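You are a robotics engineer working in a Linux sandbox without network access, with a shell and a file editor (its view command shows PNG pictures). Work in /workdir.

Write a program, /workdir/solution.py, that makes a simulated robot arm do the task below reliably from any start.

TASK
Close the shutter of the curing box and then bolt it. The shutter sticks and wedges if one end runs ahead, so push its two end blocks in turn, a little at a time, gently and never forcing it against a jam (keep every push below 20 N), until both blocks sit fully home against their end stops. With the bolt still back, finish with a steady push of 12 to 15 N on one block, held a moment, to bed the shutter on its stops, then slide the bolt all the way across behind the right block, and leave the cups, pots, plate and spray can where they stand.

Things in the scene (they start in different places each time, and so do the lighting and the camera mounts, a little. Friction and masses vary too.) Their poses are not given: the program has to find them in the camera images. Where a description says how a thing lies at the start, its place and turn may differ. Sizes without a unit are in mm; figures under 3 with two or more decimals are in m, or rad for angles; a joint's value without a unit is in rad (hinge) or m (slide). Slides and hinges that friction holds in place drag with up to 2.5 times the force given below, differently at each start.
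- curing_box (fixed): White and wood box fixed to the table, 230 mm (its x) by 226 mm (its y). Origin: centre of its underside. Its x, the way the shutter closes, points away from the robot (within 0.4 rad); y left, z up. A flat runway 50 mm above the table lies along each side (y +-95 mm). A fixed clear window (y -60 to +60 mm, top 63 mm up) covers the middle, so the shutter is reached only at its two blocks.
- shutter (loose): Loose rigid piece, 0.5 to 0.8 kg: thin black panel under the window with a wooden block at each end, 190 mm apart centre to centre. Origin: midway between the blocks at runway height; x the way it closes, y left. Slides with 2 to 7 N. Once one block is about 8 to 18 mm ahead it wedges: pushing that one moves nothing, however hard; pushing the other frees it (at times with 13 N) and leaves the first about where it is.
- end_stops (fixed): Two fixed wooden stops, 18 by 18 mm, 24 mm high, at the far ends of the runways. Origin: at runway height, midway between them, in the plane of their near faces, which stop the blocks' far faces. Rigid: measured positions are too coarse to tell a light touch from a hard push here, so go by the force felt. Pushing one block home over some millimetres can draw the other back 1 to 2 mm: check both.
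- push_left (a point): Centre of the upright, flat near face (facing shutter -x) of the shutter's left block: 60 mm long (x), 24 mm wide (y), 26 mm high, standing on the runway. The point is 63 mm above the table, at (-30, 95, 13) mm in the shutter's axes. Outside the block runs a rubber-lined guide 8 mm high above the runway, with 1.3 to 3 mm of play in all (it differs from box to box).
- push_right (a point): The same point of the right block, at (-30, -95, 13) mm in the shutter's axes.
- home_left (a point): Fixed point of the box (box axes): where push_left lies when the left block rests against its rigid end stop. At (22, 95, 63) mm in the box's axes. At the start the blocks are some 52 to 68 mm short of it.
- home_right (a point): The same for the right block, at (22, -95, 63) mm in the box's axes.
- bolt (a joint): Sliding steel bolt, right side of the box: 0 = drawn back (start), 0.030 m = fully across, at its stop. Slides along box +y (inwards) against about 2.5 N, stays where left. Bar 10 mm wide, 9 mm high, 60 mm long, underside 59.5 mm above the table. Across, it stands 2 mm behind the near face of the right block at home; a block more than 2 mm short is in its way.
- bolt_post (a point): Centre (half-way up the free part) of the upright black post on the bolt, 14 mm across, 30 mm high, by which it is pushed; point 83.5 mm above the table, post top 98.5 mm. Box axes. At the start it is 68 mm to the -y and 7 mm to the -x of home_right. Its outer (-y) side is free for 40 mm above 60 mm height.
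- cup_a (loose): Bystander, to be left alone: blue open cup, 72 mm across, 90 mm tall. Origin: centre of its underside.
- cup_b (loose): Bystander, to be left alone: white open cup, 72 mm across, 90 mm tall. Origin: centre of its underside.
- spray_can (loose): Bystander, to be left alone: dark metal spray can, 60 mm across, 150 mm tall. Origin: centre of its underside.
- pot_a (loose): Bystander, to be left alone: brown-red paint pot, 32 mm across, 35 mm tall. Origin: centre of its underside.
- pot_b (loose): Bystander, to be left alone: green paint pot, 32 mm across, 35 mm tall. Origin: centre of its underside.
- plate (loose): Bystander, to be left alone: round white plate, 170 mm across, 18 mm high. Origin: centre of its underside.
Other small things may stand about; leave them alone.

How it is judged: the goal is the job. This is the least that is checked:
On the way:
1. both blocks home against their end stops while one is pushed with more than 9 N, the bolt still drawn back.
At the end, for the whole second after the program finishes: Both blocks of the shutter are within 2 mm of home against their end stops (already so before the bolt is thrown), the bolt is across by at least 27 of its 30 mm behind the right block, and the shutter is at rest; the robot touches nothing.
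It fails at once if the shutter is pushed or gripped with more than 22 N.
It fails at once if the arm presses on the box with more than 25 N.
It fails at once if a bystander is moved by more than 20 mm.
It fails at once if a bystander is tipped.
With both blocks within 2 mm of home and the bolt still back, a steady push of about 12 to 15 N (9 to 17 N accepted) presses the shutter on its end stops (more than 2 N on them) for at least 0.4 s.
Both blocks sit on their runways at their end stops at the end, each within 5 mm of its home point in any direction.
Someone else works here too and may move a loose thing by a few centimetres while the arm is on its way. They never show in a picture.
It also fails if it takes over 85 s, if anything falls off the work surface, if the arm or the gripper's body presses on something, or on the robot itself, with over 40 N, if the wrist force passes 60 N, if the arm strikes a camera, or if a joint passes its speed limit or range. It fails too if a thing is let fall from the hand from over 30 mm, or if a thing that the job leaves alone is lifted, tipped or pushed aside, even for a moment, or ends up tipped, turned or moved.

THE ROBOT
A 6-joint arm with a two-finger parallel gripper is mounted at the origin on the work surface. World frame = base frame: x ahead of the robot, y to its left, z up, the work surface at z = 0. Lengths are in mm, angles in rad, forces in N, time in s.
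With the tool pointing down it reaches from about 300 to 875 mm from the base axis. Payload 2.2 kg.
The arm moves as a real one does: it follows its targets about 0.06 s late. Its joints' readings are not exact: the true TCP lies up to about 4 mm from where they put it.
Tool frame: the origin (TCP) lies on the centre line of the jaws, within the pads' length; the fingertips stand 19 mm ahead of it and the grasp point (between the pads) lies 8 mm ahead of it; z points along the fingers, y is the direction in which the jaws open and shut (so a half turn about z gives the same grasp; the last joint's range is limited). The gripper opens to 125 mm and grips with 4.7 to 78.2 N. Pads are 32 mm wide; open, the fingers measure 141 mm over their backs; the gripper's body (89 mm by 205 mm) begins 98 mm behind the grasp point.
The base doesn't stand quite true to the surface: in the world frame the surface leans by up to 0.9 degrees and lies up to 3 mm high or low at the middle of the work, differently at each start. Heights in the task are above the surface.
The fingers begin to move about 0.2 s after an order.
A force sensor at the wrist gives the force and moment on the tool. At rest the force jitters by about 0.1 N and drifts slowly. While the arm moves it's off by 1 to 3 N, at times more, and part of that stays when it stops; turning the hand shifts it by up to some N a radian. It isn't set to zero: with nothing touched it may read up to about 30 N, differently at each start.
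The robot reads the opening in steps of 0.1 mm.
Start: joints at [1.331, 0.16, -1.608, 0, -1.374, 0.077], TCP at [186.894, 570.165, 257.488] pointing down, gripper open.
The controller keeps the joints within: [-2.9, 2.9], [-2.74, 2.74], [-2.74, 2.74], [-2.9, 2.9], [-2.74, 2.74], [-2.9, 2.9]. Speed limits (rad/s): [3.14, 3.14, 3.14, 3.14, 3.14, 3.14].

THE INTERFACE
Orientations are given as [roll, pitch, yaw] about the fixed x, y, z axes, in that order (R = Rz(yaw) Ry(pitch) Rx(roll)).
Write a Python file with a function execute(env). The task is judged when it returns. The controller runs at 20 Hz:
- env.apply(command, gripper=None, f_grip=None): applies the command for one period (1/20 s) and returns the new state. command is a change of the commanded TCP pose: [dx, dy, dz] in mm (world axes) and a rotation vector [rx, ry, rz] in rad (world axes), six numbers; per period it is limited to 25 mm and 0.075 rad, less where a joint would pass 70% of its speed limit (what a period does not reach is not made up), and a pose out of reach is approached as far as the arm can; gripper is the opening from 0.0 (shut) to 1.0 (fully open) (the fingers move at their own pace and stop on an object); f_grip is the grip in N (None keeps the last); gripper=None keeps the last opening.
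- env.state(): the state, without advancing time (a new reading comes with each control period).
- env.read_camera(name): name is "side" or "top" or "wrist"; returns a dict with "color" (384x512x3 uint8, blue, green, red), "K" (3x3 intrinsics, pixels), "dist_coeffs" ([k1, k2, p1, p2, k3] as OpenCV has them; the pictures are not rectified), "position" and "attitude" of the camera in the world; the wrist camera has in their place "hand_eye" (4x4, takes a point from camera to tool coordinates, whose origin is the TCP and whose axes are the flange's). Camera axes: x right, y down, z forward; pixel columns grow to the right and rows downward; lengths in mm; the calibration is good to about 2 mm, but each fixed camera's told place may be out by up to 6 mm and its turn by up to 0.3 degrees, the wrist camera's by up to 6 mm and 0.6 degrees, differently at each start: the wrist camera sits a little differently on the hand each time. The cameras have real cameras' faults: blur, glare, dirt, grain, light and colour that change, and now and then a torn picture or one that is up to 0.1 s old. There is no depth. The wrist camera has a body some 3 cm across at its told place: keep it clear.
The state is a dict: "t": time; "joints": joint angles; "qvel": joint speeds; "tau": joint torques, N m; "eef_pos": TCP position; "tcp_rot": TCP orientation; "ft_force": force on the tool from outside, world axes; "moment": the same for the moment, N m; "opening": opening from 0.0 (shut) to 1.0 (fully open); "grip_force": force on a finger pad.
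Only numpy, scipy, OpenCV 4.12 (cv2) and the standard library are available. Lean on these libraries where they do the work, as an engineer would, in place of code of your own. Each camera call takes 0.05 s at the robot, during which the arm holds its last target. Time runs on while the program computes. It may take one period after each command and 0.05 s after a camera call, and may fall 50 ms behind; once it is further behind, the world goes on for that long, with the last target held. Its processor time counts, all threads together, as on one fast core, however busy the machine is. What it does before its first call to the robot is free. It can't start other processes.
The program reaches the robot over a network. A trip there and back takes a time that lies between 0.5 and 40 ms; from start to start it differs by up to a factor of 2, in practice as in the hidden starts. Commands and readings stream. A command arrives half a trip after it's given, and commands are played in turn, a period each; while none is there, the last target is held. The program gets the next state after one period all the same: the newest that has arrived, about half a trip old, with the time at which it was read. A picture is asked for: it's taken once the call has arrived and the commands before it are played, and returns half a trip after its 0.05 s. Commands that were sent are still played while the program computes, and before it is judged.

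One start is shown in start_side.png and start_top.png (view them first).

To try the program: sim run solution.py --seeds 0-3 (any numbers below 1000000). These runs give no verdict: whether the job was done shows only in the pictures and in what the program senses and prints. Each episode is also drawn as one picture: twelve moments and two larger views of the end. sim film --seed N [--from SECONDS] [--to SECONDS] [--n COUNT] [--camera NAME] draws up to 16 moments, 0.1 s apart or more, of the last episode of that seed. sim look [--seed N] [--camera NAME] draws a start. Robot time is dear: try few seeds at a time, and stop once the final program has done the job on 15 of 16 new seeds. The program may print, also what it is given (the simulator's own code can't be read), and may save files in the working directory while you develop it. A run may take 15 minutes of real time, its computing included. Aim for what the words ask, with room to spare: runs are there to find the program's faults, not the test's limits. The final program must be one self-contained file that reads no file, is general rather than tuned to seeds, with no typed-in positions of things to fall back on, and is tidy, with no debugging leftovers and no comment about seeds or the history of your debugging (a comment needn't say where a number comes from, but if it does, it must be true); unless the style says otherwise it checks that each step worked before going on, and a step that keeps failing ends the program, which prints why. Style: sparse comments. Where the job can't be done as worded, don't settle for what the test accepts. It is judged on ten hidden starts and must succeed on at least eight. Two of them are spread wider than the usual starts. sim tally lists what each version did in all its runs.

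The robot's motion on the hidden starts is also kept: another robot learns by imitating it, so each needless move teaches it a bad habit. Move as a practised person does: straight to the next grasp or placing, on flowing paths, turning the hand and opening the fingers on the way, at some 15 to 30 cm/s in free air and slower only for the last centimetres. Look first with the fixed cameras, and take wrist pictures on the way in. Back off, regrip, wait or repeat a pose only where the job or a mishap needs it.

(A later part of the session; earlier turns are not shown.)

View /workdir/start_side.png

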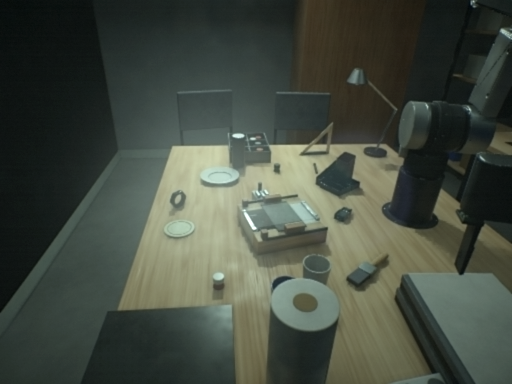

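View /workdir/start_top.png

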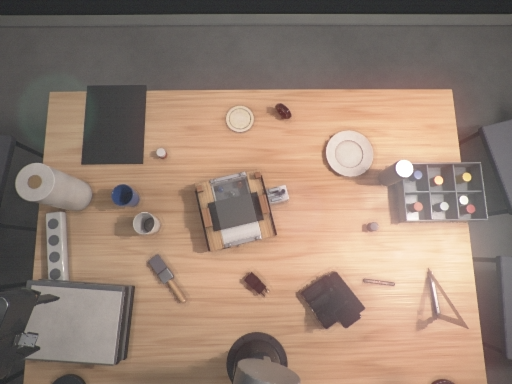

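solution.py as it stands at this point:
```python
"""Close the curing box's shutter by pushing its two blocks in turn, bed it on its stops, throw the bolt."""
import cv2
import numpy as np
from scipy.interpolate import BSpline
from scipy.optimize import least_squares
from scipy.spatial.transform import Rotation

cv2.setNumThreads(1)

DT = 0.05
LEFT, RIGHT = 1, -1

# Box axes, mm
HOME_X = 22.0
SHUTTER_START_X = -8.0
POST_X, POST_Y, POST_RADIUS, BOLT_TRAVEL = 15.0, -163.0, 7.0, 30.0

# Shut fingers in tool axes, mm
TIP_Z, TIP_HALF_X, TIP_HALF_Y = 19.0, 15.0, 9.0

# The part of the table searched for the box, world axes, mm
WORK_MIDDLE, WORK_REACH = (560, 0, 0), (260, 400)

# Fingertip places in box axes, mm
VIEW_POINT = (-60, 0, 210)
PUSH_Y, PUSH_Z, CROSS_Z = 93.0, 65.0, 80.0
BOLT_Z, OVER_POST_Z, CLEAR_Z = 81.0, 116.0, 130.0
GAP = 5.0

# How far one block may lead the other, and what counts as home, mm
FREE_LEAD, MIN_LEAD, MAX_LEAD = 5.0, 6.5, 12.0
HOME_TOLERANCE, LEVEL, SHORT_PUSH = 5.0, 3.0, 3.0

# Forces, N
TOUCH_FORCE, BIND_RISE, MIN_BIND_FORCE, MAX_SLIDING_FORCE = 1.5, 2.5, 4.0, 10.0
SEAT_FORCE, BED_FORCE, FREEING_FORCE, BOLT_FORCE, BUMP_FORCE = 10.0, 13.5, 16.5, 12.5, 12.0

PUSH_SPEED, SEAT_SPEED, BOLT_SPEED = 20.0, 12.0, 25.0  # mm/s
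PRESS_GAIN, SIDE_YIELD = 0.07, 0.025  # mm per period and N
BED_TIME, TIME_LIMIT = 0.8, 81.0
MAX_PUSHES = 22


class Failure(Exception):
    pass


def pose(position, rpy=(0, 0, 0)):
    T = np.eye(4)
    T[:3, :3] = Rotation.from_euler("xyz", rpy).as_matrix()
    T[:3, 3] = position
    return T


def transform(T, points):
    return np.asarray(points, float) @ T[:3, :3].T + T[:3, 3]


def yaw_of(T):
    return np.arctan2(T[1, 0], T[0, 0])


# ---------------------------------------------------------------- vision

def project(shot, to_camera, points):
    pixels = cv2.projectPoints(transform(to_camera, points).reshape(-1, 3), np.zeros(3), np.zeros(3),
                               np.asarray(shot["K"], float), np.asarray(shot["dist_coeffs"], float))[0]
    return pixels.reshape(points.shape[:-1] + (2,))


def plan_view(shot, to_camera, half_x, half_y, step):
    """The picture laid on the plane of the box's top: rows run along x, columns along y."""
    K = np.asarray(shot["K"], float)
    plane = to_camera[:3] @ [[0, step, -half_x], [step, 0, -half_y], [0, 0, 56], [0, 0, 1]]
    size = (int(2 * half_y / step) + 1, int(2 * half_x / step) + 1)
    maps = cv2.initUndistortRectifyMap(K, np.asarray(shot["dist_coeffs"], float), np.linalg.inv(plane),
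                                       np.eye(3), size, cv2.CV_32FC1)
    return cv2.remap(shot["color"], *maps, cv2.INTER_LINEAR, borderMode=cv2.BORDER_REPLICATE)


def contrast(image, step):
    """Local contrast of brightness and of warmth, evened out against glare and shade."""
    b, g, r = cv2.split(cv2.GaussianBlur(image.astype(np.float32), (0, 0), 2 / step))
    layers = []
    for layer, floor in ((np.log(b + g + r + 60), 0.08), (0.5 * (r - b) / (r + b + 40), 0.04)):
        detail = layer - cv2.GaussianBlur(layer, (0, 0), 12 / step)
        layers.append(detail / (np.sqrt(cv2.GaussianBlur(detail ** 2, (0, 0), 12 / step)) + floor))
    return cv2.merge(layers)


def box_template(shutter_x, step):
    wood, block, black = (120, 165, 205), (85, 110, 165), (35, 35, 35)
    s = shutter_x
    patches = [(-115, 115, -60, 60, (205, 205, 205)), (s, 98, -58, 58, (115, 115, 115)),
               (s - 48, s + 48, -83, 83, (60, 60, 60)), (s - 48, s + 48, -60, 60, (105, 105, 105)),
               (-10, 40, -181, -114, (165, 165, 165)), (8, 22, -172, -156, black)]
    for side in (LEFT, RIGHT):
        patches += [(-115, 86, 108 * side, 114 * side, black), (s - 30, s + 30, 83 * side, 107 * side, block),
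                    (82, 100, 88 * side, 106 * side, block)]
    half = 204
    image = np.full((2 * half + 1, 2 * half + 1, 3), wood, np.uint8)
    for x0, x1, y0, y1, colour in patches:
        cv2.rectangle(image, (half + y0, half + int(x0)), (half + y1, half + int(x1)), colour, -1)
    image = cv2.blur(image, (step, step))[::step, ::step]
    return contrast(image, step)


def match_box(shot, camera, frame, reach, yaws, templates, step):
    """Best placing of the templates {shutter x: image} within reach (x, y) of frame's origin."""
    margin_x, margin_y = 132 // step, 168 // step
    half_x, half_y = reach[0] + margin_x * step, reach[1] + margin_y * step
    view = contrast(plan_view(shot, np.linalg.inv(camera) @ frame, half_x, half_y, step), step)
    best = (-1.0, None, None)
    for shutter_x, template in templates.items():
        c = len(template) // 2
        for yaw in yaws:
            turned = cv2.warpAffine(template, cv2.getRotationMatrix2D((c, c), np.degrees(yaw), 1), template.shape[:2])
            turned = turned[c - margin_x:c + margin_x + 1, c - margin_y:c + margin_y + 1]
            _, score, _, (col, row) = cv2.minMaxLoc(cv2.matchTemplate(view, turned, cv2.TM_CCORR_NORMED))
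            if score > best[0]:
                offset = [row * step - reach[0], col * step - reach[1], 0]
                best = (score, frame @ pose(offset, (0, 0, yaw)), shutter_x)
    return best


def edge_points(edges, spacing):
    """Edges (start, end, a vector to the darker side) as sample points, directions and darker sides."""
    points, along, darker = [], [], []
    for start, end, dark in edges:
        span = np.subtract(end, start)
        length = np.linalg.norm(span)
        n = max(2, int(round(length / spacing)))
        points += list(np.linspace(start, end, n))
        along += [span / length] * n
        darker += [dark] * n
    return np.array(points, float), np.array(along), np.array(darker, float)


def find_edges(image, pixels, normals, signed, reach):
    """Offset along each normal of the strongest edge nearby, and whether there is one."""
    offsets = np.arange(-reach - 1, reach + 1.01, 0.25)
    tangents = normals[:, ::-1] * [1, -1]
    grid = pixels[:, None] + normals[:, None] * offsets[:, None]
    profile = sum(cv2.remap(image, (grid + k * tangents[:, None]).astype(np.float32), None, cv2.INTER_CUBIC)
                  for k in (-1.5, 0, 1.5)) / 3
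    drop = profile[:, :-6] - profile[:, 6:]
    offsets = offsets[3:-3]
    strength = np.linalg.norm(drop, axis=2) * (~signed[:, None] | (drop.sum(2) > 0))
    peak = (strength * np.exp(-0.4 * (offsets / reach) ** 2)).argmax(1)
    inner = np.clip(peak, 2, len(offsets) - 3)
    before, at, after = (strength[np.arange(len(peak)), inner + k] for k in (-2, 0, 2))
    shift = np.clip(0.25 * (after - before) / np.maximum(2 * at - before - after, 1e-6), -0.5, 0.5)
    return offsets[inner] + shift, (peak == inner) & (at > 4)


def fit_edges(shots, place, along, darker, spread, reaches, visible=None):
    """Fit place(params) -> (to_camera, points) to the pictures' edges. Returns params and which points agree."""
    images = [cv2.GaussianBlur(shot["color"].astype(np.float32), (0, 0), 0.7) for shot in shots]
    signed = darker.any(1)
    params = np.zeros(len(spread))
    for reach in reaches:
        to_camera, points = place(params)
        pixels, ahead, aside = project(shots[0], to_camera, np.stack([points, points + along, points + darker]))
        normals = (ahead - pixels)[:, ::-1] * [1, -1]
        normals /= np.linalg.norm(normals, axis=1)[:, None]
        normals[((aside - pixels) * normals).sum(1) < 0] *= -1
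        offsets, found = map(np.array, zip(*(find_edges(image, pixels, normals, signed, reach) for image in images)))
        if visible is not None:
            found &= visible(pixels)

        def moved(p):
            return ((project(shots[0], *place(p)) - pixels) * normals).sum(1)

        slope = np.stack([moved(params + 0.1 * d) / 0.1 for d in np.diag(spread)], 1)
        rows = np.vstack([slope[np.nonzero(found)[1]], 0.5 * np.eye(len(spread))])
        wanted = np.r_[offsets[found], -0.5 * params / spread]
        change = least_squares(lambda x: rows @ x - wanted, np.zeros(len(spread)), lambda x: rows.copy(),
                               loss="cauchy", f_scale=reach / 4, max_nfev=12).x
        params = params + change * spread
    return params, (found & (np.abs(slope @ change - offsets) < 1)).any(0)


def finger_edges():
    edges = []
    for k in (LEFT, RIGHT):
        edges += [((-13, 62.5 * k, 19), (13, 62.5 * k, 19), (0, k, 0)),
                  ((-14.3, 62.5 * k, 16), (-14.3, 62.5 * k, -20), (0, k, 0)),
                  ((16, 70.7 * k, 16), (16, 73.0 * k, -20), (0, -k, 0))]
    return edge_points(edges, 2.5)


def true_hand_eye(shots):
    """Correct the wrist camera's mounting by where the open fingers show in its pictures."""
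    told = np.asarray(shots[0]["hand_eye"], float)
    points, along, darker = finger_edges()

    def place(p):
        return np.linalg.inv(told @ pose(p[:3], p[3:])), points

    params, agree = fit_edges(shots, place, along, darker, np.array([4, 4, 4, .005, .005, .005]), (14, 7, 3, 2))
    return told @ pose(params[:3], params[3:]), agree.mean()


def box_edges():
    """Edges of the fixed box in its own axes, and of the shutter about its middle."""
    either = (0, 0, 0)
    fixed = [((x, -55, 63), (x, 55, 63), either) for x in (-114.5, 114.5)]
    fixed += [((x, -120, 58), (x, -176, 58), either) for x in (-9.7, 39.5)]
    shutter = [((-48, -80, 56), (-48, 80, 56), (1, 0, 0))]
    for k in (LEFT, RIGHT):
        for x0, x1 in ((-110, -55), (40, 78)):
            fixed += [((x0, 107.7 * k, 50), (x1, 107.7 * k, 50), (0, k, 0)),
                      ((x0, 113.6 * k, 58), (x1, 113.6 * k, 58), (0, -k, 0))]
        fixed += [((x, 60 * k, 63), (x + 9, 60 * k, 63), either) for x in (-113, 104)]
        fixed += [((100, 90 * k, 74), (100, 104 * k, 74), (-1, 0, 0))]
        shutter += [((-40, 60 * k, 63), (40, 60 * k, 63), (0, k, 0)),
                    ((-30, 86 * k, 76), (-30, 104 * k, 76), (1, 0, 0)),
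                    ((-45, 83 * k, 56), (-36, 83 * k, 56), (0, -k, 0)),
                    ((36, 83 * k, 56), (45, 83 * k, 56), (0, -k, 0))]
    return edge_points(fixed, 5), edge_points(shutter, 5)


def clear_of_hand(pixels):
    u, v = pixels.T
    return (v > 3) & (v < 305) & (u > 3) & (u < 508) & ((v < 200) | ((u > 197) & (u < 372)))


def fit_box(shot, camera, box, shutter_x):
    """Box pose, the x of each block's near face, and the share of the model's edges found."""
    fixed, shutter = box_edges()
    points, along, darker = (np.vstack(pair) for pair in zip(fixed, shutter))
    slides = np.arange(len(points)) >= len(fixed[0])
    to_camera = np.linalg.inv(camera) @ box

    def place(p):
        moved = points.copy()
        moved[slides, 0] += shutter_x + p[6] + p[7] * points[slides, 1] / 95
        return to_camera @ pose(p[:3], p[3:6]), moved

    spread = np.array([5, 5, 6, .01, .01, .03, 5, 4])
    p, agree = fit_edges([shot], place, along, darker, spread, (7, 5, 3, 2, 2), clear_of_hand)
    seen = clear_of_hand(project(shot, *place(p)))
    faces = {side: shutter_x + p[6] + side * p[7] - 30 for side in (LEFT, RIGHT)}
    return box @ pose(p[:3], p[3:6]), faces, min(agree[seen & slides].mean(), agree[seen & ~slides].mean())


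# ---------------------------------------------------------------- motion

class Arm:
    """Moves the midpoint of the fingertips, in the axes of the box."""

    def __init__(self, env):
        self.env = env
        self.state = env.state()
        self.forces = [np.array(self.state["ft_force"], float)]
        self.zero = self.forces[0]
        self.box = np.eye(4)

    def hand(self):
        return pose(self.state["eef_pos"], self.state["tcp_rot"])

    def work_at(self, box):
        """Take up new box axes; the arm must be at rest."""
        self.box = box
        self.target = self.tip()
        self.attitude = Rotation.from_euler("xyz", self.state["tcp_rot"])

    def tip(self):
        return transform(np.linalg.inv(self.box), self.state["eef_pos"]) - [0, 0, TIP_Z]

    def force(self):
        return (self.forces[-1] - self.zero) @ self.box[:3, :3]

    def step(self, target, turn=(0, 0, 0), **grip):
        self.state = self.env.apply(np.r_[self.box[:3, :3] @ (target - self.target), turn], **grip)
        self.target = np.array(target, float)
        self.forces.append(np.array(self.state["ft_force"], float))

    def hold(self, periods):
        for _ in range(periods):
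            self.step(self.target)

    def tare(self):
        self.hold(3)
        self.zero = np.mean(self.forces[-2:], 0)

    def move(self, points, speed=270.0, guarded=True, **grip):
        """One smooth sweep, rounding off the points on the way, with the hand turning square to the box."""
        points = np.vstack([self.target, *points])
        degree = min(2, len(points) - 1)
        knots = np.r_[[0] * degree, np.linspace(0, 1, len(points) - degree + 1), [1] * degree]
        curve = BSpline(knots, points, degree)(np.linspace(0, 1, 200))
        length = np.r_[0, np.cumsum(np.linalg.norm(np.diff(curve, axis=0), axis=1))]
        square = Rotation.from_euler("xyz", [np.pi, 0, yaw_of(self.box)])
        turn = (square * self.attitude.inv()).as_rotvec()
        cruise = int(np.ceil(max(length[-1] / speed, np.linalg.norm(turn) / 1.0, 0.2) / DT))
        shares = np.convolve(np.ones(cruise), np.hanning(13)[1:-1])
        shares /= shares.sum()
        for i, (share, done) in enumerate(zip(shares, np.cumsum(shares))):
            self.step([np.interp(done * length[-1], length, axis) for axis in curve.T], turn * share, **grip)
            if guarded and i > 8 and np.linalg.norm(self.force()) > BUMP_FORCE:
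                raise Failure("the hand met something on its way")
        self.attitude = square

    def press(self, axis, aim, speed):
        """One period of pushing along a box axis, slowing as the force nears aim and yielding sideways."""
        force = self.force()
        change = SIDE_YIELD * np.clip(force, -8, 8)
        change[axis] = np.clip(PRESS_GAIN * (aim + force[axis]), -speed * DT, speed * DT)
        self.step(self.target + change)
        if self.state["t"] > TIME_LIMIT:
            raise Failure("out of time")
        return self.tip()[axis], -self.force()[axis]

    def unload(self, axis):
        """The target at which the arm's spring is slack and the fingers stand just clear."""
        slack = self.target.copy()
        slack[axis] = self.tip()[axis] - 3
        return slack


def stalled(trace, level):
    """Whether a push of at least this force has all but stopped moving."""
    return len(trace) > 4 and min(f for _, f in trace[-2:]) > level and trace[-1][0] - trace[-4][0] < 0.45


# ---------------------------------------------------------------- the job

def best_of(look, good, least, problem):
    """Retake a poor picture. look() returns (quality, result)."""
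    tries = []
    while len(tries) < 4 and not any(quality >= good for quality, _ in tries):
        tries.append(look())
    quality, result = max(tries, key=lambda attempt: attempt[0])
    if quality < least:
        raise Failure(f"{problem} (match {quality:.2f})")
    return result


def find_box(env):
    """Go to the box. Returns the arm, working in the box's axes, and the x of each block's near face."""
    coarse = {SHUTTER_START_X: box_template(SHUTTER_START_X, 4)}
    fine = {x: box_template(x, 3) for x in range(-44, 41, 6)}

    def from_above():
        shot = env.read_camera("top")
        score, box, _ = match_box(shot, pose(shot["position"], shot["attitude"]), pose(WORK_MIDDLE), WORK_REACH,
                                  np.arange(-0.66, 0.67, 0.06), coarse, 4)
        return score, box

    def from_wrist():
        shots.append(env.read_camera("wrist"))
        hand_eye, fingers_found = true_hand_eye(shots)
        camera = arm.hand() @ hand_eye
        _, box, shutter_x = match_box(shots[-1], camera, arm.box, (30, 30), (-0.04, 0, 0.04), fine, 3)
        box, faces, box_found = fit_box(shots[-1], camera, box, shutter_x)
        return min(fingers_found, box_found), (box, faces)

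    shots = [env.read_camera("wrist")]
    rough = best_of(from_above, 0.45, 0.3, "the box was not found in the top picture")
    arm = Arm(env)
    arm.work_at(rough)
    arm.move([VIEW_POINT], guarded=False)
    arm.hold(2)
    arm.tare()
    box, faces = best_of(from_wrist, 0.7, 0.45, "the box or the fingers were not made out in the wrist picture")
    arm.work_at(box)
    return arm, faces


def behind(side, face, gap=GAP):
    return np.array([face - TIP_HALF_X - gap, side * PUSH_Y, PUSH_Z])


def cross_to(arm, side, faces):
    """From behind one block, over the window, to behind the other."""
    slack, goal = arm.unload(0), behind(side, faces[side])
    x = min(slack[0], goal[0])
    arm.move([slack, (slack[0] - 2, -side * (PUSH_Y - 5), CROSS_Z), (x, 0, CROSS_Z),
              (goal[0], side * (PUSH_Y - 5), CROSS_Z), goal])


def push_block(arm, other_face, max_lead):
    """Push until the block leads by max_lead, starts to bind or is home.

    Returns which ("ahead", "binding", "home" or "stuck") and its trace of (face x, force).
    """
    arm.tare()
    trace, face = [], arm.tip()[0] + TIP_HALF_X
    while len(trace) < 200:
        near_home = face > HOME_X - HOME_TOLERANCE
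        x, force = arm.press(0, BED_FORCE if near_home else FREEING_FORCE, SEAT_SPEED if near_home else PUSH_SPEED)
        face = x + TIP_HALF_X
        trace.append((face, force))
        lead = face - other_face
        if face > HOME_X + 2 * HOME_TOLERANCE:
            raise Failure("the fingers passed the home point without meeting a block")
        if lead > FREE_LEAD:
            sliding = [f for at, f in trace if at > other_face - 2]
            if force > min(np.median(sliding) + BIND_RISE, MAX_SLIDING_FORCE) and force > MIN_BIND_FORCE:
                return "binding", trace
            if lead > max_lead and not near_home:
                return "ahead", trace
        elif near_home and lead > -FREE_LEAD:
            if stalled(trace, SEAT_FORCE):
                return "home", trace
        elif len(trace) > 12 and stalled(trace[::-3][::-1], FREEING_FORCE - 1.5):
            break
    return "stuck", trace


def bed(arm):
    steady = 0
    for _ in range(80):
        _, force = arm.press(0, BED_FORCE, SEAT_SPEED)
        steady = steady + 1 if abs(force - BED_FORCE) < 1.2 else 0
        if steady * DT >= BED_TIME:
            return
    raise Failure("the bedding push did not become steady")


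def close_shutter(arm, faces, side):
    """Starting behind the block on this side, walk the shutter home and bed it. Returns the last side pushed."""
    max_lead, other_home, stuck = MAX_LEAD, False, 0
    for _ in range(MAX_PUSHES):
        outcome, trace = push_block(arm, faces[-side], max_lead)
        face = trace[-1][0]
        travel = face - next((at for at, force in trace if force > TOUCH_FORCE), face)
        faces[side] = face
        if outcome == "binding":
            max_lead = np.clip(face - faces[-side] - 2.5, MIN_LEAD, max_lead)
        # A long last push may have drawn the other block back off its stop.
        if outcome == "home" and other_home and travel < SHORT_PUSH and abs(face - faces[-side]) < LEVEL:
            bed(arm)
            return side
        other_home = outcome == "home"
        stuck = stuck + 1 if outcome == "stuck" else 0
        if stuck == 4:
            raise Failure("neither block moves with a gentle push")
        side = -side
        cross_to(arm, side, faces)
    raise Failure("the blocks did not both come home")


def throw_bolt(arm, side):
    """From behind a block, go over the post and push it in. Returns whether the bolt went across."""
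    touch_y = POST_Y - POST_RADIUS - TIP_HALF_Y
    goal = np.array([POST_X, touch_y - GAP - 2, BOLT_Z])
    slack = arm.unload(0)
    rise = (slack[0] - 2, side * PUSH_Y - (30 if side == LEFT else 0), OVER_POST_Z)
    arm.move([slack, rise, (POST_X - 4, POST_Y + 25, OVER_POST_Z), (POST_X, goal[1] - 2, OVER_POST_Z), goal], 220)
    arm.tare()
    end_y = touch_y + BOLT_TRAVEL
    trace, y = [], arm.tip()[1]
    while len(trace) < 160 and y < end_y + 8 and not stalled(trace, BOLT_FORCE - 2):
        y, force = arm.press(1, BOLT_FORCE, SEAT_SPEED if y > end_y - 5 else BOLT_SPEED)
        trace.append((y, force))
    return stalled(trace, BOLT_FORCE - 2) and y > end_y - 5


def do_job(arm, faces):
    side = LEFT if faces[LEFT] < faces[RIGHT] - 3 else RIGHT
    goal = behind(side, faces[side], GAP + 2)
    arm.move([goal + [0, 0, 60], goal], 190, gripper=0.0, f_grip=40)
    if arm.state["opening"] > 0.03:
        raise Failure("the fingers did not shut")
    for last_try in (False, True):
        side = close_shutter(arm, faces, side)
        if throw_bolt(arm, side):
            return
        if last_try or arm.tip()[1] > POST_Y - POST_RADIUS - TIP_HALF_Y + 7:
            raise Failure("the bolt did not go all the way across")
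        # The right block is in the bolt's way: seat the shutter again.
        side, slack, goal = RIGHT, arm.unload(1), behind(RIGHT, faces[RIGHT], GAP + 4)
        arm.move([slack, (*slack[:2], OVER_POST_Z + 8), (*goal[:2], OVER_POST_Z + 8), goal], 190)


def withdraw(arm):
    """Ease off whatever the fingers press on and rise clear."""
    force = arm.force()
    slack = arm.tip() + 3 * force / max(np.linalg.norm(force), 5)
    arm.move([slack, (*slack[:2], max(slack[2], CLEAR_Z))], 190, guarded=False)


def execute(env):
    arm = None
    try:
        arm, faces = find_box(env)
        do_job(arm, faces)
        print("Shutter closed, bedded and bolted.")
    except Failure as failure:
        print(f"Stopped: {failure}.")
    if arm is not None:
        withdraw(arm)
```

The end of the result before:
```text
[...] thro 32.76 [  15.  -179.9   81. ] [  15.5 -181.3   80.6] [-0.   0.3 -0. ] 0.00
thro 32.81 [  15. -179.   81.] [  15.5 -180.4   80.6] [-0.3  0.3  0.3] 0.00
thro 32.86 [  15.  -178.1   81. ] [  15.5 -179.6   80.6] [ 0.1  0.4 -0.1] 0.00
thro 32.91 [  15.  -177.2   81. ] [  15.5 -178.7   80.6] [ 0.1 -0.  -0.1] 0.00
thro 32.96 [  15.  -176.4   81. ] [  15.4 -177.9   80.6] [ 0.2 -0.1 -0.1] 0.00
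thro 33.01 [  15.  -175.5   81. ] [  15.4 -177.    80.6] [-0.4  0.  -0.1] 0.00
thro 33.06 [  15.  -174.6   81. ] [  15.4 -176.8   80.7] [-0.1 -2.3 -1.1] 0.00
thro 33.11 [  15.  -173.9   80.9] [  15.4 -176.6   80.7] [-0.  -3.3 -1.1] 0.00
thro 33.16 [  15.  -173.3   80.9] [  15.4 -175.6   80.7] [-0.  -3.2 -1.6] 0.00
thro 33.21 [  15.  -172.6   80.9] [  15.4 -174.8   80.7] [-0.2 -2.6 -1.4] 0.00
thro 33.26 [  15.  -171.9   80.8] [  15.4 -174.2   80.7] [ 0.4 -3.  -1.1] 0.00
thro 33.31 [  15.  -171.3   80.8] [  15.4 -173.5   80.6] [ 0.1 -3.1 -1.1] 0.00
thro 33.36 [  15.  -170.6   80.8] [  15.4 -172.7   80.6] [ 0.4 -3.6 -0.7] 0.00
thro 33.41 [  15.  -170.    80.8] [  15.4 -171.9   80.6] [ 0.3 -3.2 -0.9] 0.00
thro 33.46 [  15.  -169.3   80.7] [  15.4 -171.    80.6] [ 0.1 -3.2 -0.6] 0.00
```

```bash
cd /workdir; python3 - <<'E'
s=open('solution.py').read()
def rep(a,b):
    global s
    assert s.count(a)==1,a
    s=s.replace(a,b)
a=s.index("        points = np.vstack([self.target, *points])");b=s.index("    def press(")
s=s[:a]+'''        points = np.vstack([self.target, *points])
        square = Rotation.from_euler("xyz", [np.pi, 0, yaw_of(self.box)])
        turn = (square * self.attitude.inv()).as_rotvec()
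        least = max(0.15, np.linalg.norm(turn) / TURN_SPEED)
        steps = []
        for leg in np.diff(points, axis=0):
            periods = int(np.ceil(max(np.linalg.norm(leg) / speed, least) / DT))
            steps += [leg / periods] * periods
        steps = np.c_[steps, np.tile(turn / len(steps), (len(steps), 1))]
        window = np.hanning(10)[1:-1, None]
        for i, change in enumerate(convolve(steps, window / window.sum(), method="direct")):
            self.step(self.target + change[:3], change[3:], **grip)
            if guarded and i > 9 and min(np.linalg.norm(self.forces[-2:] - self.zero, axis=1)) > BUMP_FORCE:
                raise Failure("the hand met something on its way")
        self.attitude = square

'''+s[b:]
rep("from scipy.interpolate import BSpline\nfrom scipy.optimize import least_squares\n","from scipy.optimize import least_squares\nfrom scipy.signal import convolve\n")
rep('''        """The target at which the arm's spring is slack and the fingers stand just clear."""
        slack = self.target.copy()
        slack[axis] = self.tip()[axis] - 3
''','''        """Start easing off a push. Returns the target at which the fingers stand just clear."""
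        slack = self.target.copy()
        slack[axis] = self.tip()[axis] - 3
        for _ in range(int(np.clip(-self.force()[axis] / 3, 0, 4))):
            self.step(self.target + 0.2 * (slack - self.target))
''')
rep('''    x = min(slack[0], goal[0])
    arm.move([slack, (slack[0] - 2, -side * (PUSH_Y - 5), CROSS_Z), (x, 0, CROSS_Z),
              (goal[0], side * (PUSH_Y - 5), CROSS_Z), goal])''','''    arm.move([slack, (slack[0] - 1, -side * (PUSH_Y - 17), CROSS_Z), (min(slack[0], goal[0]), 0, CROSS_Z),
              (goal[0], side * (PUSH_Y - 17), CROSS_Z), goal])''')
rep('''        x, force = arm.press(0, BED_FORCE if near_home else FREEING_FORCE, SEAT_SPEED if near_home else PUSH_SPEED)
''','''        seating = near_home and face > other_face - LEVEL
        x, force = arm.press(0, BED_FORCE if seating else FREEING_FORCE, SEAT_SPEED if near_home else PUSH_SPEED)
''')
rep("elif near_home and lead > -FREE_LEAD:","elif seating:")
rep('''        travel = face - next((at for at, force in trace if force > TOUCH_FORCE), face)
        faces[side] = face
''','''        travel, faces[side] = face - faces[side], face
''')
rep("faces[-side] - 2.5, MIN","faces[-side] - 1, MIN")
rep("= 5.0, 6.5, 12.0","= 5.0, 8.0, 12.0");rep("= 5.0, 3.0, 3.0","= 5.0, 3.5, 1.5")
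rep("TOUCH_FORCE, BIND_RISE, MIN_BIND_FORCE, MAX_SLIDING_FORCE = 1.5, ","BIND_RISE, MIN_BIND_FORCE, MAX_SLIDING_FORCE = ")
rep("= 0.07, 0.025","= 0.085, 0.03");rep("BED_TIME, TIME","TURN_SPEED = 1.0  # rad/s\nBED_TIME, TIME")
rep("93.0, 65.0, 80.0","93.0, 66.0, 82.0");rep("81.0, 116.0, 130.0","83.0, 118.0, 130.0");rep("19.0, 15.0, 9.0","19.0, 15.0, 7.0")
rep('''    rise = (slack[0] - 2, side * PUSH_Y - (30 if side == LEFT else 0), OVER_POST_Z)
    arm.move([slack, rise, (POST_X - 4, POST_Y + 25, OVER_POST_Z), (POST_X, goal[1] - 2, OVER_POST_Z), goal], 220)''',
'''    rise = (slack[0] - 1, side * PUSH_Y - (40 if side == LEFT else 12), OVER_POST_Z)
    arm.move([slack, rise, (POST_X, goal[1], OVER_POST_Z), goal + [0, 0, 25], goal], 240)''')
rep("goal = np.array([POST_X, touch_y - GAP - 2, BOLT_Z])","goal = np.array([POST_X, touch_y - GAP - 3, BOLT_Z])")
rep("y > end_y - 5\n","y > end_y - 4\n")
open('solution.py','w').write(s)
E
cat > dry.py <<'E'
import numpy as np,solution as m
np.set_printoptions(precision=1,suppress=True)
class E:
    def __init__(s,p): s.p=np.array(p,float)+[0,0,19];s.L=[]
    def state(s): return dict(eef_pos=s.p.copy(),tcp_rot=[np.pi,0,0],ft_force=np.zeros(3),t=0)
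    def apply(s,c,**k): s.p+=c[:3];s.L.append(s.p-[0,0,19]);return s.state()
e=E([0,93,66]);a=m.Arm(e);a.work_at(np.eye(4));m.cross_to(a,-1,{-1:3});print(np.array(e.L))
e=E([7,-93,66]);a=m.Arm(e);a.work_at(np.eye(4));m.throw_bolt(a,-1);print(np.array(e.L)[:30])
E
python3 dry.py
```

```text
[[ -0.   93.   66. ]
 [ -0.1  93.   66. ]
 [ -0.4  93.   66. ]
 [ -0.9  92.9  66.1]
 [ -1.5  92.2  66.8]
 [ -2.2  90.6  68.3]
 [ -2.9  87.6  70.8]
 [ -3.7  82.7  74. ]
 [ -4.6  75.7  77.2]
 [ -5.9  66.7  79.7]
 [ -7.5  56.   81.2]
 [ -9.5  44.2  81.9]
 [-11.5  31.7  82. ]
 [-13.4  19.   82. ]
 [-15.    6.3  82. ]
 [-16.1  -6.3  82. ]
 [-16.7 -19.   82. ]
 [-16.9 -31.7  82. ]
 [-17.  -44.2  81.9]
 [-17.  -56.   81.2]
 [-17.  -66.7  79.7]
 [-17.  -75.7  77.2]
 [-17.  -82.7  74. ]
 [-17.  -87.6  70.8]
 [-17.  -90.6  68.3]
 [-17.  -92.2  66.8]
 [-17.  -92.9  66.1]
 [-17.  -93.   66. ]]
[[   7.   -93.    66. ]
 [   6.9  -93.    66. ]
 [   6.6  -93.    66. ]
 [   6.1  -93.1   66.3]
 [   5.5  -93.3   67.5]
 [   4.8  -94.    70.5]
 [   4.2  -95.2   75.7]
 [   3.8  -96.9   83.1]
 [   3.6  -99.3   92. ]
 [   3.6 -102.7  100.9]
 [   3.9 -107.7  108.3]
 [   4.7 -114.6  113.5]
 [   5.8 -123.4  116.5]
 [   7.3 -133.8  117.7]
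 [   9.  -145.   118. ]
 [  10.7 -156.1  117.9]
 [  12.2 -166.2  117.5]
 [  13.4 -174.4  116.6]
 [  14.3 -180.1  114.8]
 [  14.8 -183.4  111.8]
 [  15.  -184.7  107.4]
 [  15.  -185.   101.9]
 [  15.  -185.    96. ]
 [  15.  -185.    90.6]
 [  15.  -185.    86.6]
 [  15.  -185.    84.2]
 [  15.  -185.    83.2]
 [  15.  -185.    83. ]
 [  15.  -185.    83. ]
 [  15.  -185.    83. ]]
```

```bash
cd /workdir; sim run dev.py --seeds 9-11
```

```text
seed 9: ran (39.26 s, 0.14 s of it while the program computed)
  peaks (forces smoothed over 0.04 s; joint_speed as a share of its limit): {'wrist_N': 12.66, 'joint_speed': 0.21}
  printed:
    match 0.62 [ 600. -112.    0.] 0.24 -8.0
    hand 1.00 [  76.8  -23.  -181.1]
    match 0.59 [ 591.3 -114.1    0. ] 0.20 -14
    fit 0.85 [ 591.2 -113.2   -0.9] [ 1.   0.8 12.6] [-44.8 -45.9]
    6.5 y-94 ahead touch -51.1 end -32.7 lead 12.1 F 1.8 max 2.2 med 1.7 |F| 2.3 z 66.3 zero [-5.3 -2.9 -7.2]
    9.6 y+93 ahead touch -43.8 end -20.4 lead 12.3 F 2.1 max 3.5 med 1.4 |F| 4.3 z 66.1 zero [-5.8 -2.8 -7.5]
    12.6 y-94 ahead touch -30.5 end -8.3 lead 12.1 F 0.9 max 2.4 med 1.2 |F| 3.1 z 66.3 zero [-6.2 -2.5 -7.3]
    15.7 y+93 ahead touch -17.0 end 3.9 lead 12.2 F 1.4 max 2.7 med 1.1 |F| 3.1 z 66.1 zero [-5.8 -2.9 -7.5]
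    18.7 y-94 ahead touch -5.2 end 16.1 lead 12.2 F 1.6 max 2.3 med 1.4 |F| 2.8 z 66.4 zero [-5.8 -2.7 -7.3]
    21.8 y+93 binding touch 7.6 end 23.1 lead 7.0 F 5.2 max 5.2 med 1.3 |F| 6.2 z 66.2 zero [-5.8 -2.8 -7.6]
    24.7 y-94 home touch 19.0 end 24.2 lead 1.1 F 10.7 max 10.7 med 1.8 |F| 12.1 z 66.7 zero [-5.6 -2.7 -7.3]
    27.3 y+92 home touch 23.4 end 23.7 lead -0.5 F 10.5 max 10.5 med 2.2 |F| 12.0 z 66.3 zero [-5.7 -2.8 -7.5]
    bed 32 [ 8.9 92.2 66.5] [-13.3  -0.4   0.6] 13.3
    bolt True touch -176.6 [  16.3 -146.5   82.8] [ -0.3 -10.9  -2.5] med 3.4 pk 11.2 zero [-5.9 -2.8 -6.8]
    Shutter closed, bedded and bolted.
    runway z 53.3
seed 10: ran (43.38 s, 0.13 s of it while the program computed)
  peaks (forces smoothed over 0.04 s; joint_speed as a share of its limit): {'wrist_N': 13.05, 'joint_speed': 0.2}
  printed:
    match 0.66 [ 600. -128.    0.] -0.30 -8.0
    hand 1.00 [  79.2  -16.7 -186.2]
    match 0.58 [ 592.3 -122.5    0. ] -0.26 -2
    fit 0.78 [ 593.7 -125.3   -3.7] [ -0.7   0.2 -16.1] [-36.2 -36.3]
    6.2 y-93 binding touch -34.0 end -28.3 lead 7.9 F 4.5 max 4.5 med 1.4 |F| 5.1 z 66.0 zero [-0.8 17.1 10.4]
    9.0 y+94 binding touch -34.5 end -20.1 lead 8.2 F 4.6 max 4.6 med 1.3 |F| 5.9 z 66.3 zero [-1.2 17.2 10.3]
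    11.7 y-93 binding touch -26.7 end -12.2 lead 7.9 F 4.0 max 4.5 med 1.1 |F| 5.8 z 66.4 zero [-1.2 17.3 10. ]
    14.5 y+94 binding touch -18.5 end -4.1 lead 8.1 F 4.6 max 4.6 med 1.2 |F| 5.5 z 66.4 zero [-1.2 17.3 10.1]
    17.2 y-93 binding touch -10.7 end 3.9 lead 8.0 F 4.6 max 4.6 med 1.6 |F| 5.7 z 66.2 zero [-1.  17.3 10.5]
    20.0 y+94 binding touch -2.5 end 11.9 lead 8.1 F 4.1 max 4.1 med 0.8 |F| 5.2 z 66.6 zero [-1.5 17.1  9.6]
    22.8 y-93 binding touch 5.4 end 19.9 lead 7.9 F 4.5 max 4.7 med 1.4 |F| 5.9 z 66.3 zero [-1.  17.8 10.1]
    25.9 y+94 home touch 13.6 end 24.4 lead 4.6 F 10.7 max 10.7 med 1.5 |F| 12.2 z 66.4 zero [-1.1 16.8 10.3]
    28.8 y-93 home touch 21.0 end 24.6 lead 0.1 F 10.5 max 10.5 med 1.4 |F| 11.9 z 66.2 zero [-1.2 17.3 10.5]
    31.4 y+94 home touch 24.4 end 24.6 lead 0.1 F 10.3 max 10.4 med 3.3 |F| 12.5 z 66.6 zero [-1.4 17.  10.3]
    bed 30 [ 9.8 93.6 66.8] [-13.    0.5   1. ] 13.2
    bolt True touch -177.6 [  16.5 -147.5   83.9] [ -0.1 -11.   -0.7] med 5.2 pk 11.0 zero [-1.  17.1 10.6]
    Shutter closed, bedded and bolted.
    runway z 54.0
seed 11: stopped at 31.97 s: the program stopped with an error, or used up its computing time (31.97 s, 0.32 s of it while the program computed)
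  peaks (forces smoothed over 0.04 s; joint_speed as a share of its limit): {'wrist_N': 15.77, 'joint_speed': 0.18}
  printed:
    Traceback (most recent call last):
      File "/workdir/dev.py", line 37, in execute
        a=A[0];tag[0]='touch';a.move([(-30,-93,130),(-40,-93,100),(-40,-93,57)]);a.tare()
                              ~~~~~~^^^^^^^^^^^^^^^^^^^^^^^^^^^^^^^^^^^^^^^^^^^^
      File "/workdir/solution.py", line 303, in move
        raise Failure("the hand met something on its way")
    solution.Failure: the hand met something on its way
    match 0.66 [568.  48.   0.] -0.36 -8.0
    hand 0.93 [  80.5  -22.7 -184.9]
    match 0.59 [566.9  45.2   0. ] -0.40 -2
    fit 0.67 [570.1  47.8  -6.7] [  3.2   0.1 -21.8] [-34.2 -36.3]
    hand 0.93 [  81.   -23.  -184.7]
    match 0.60 [566.9  45.2   0. ] -0.40 -2
    fit 0.61 [569.9  46.3  -4.8] [  2.5  -1.5 -22.2] [-34.5 -35.1]
    hand 0.93 [  81.2  -23.1 -184.6]
    match 0.60 [566.9  45.2   0. ] -0.40 -2
    fit 0.62 [569.5  45.6  -2.6] [  1.9  -0.  -21.9] [-35.3 -36.3]
    hand 0.95 [  81.3  -23.3 -184.4]
    match 0.60 [566.9  45.2   0. ] -0.40 -2
    fit 0.59 [569.2  45.5  -2.7] [  1.9   0.1 -21.8] [-35.4 -36.4]
    6.4 y-93 ahead touch -32.0 end -22.2 lead 12.0 F 3.0 max 3.0 med 1.3 |F| 3.3 z 65.8 zero [-8.9  1.5 -5.5]
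    9.6 y+94 ahead touch -33.6 end -9.5 lead 12.7 F 1.3 max 2.8 med 1.1 |F| 3.7 z 66.0 zero [-9.2  1.6 -5.8]
    12.7 y-93 ahead touch -19.9 end 3.4 lead 12.9 F 1.7 max 3.5 med 1.1 |F| 4.2 z 66.1 zero [-8.9  1.5 -5.9]
    15.9 y+94 ahead touch -6.2 end 16.2 lead 12.8 F 1.5 max 3.1 med 1.5 |F| 3.6 z 66.0 zero [-8.9  1.4 -5.7]
    19.0 y-93 binding touch 6.7 end 23.4 lead 7.2 F 5.2 max 5.2 med 1.2 |F| 6.1 z 65.8 zero [-9.   1.7 -5.6]
    21.8 y+94 home touch 18.7 end 23.4 lead 0.0 F 10.6 max 10.6 med 1.4 |F| 12.0 z 66.2 zero [-9.   1.4 -5.7]
    24.4 y-92 home touch 23.5 end 23.7 lead 0.3 F 10.5 max 10.5 med 1.6 |F| 12.2 z 65.8 zero [-9.   1.9 -6. ]
    bed 31 [  8.7 -91.8  66.1] [-13.2   0.7   1. ] 13.3
    bolt False touch -173.3 [  15.8 -157.3   82.7] [  0.9 -11.3  -0.5] med 6.2 pk 11.4 zero [-8.7  1.3 -5.6]
    Stopped: the bolt did not go all the way across.
seed 9 drawn, picture: /workdir/pics/film_8_9.png
seed 10 drawn, picture: /workdir/pics/film_8_10.png
seed 11 drawn, picture: /workdir/pics/film_8_11.png
3 run
```

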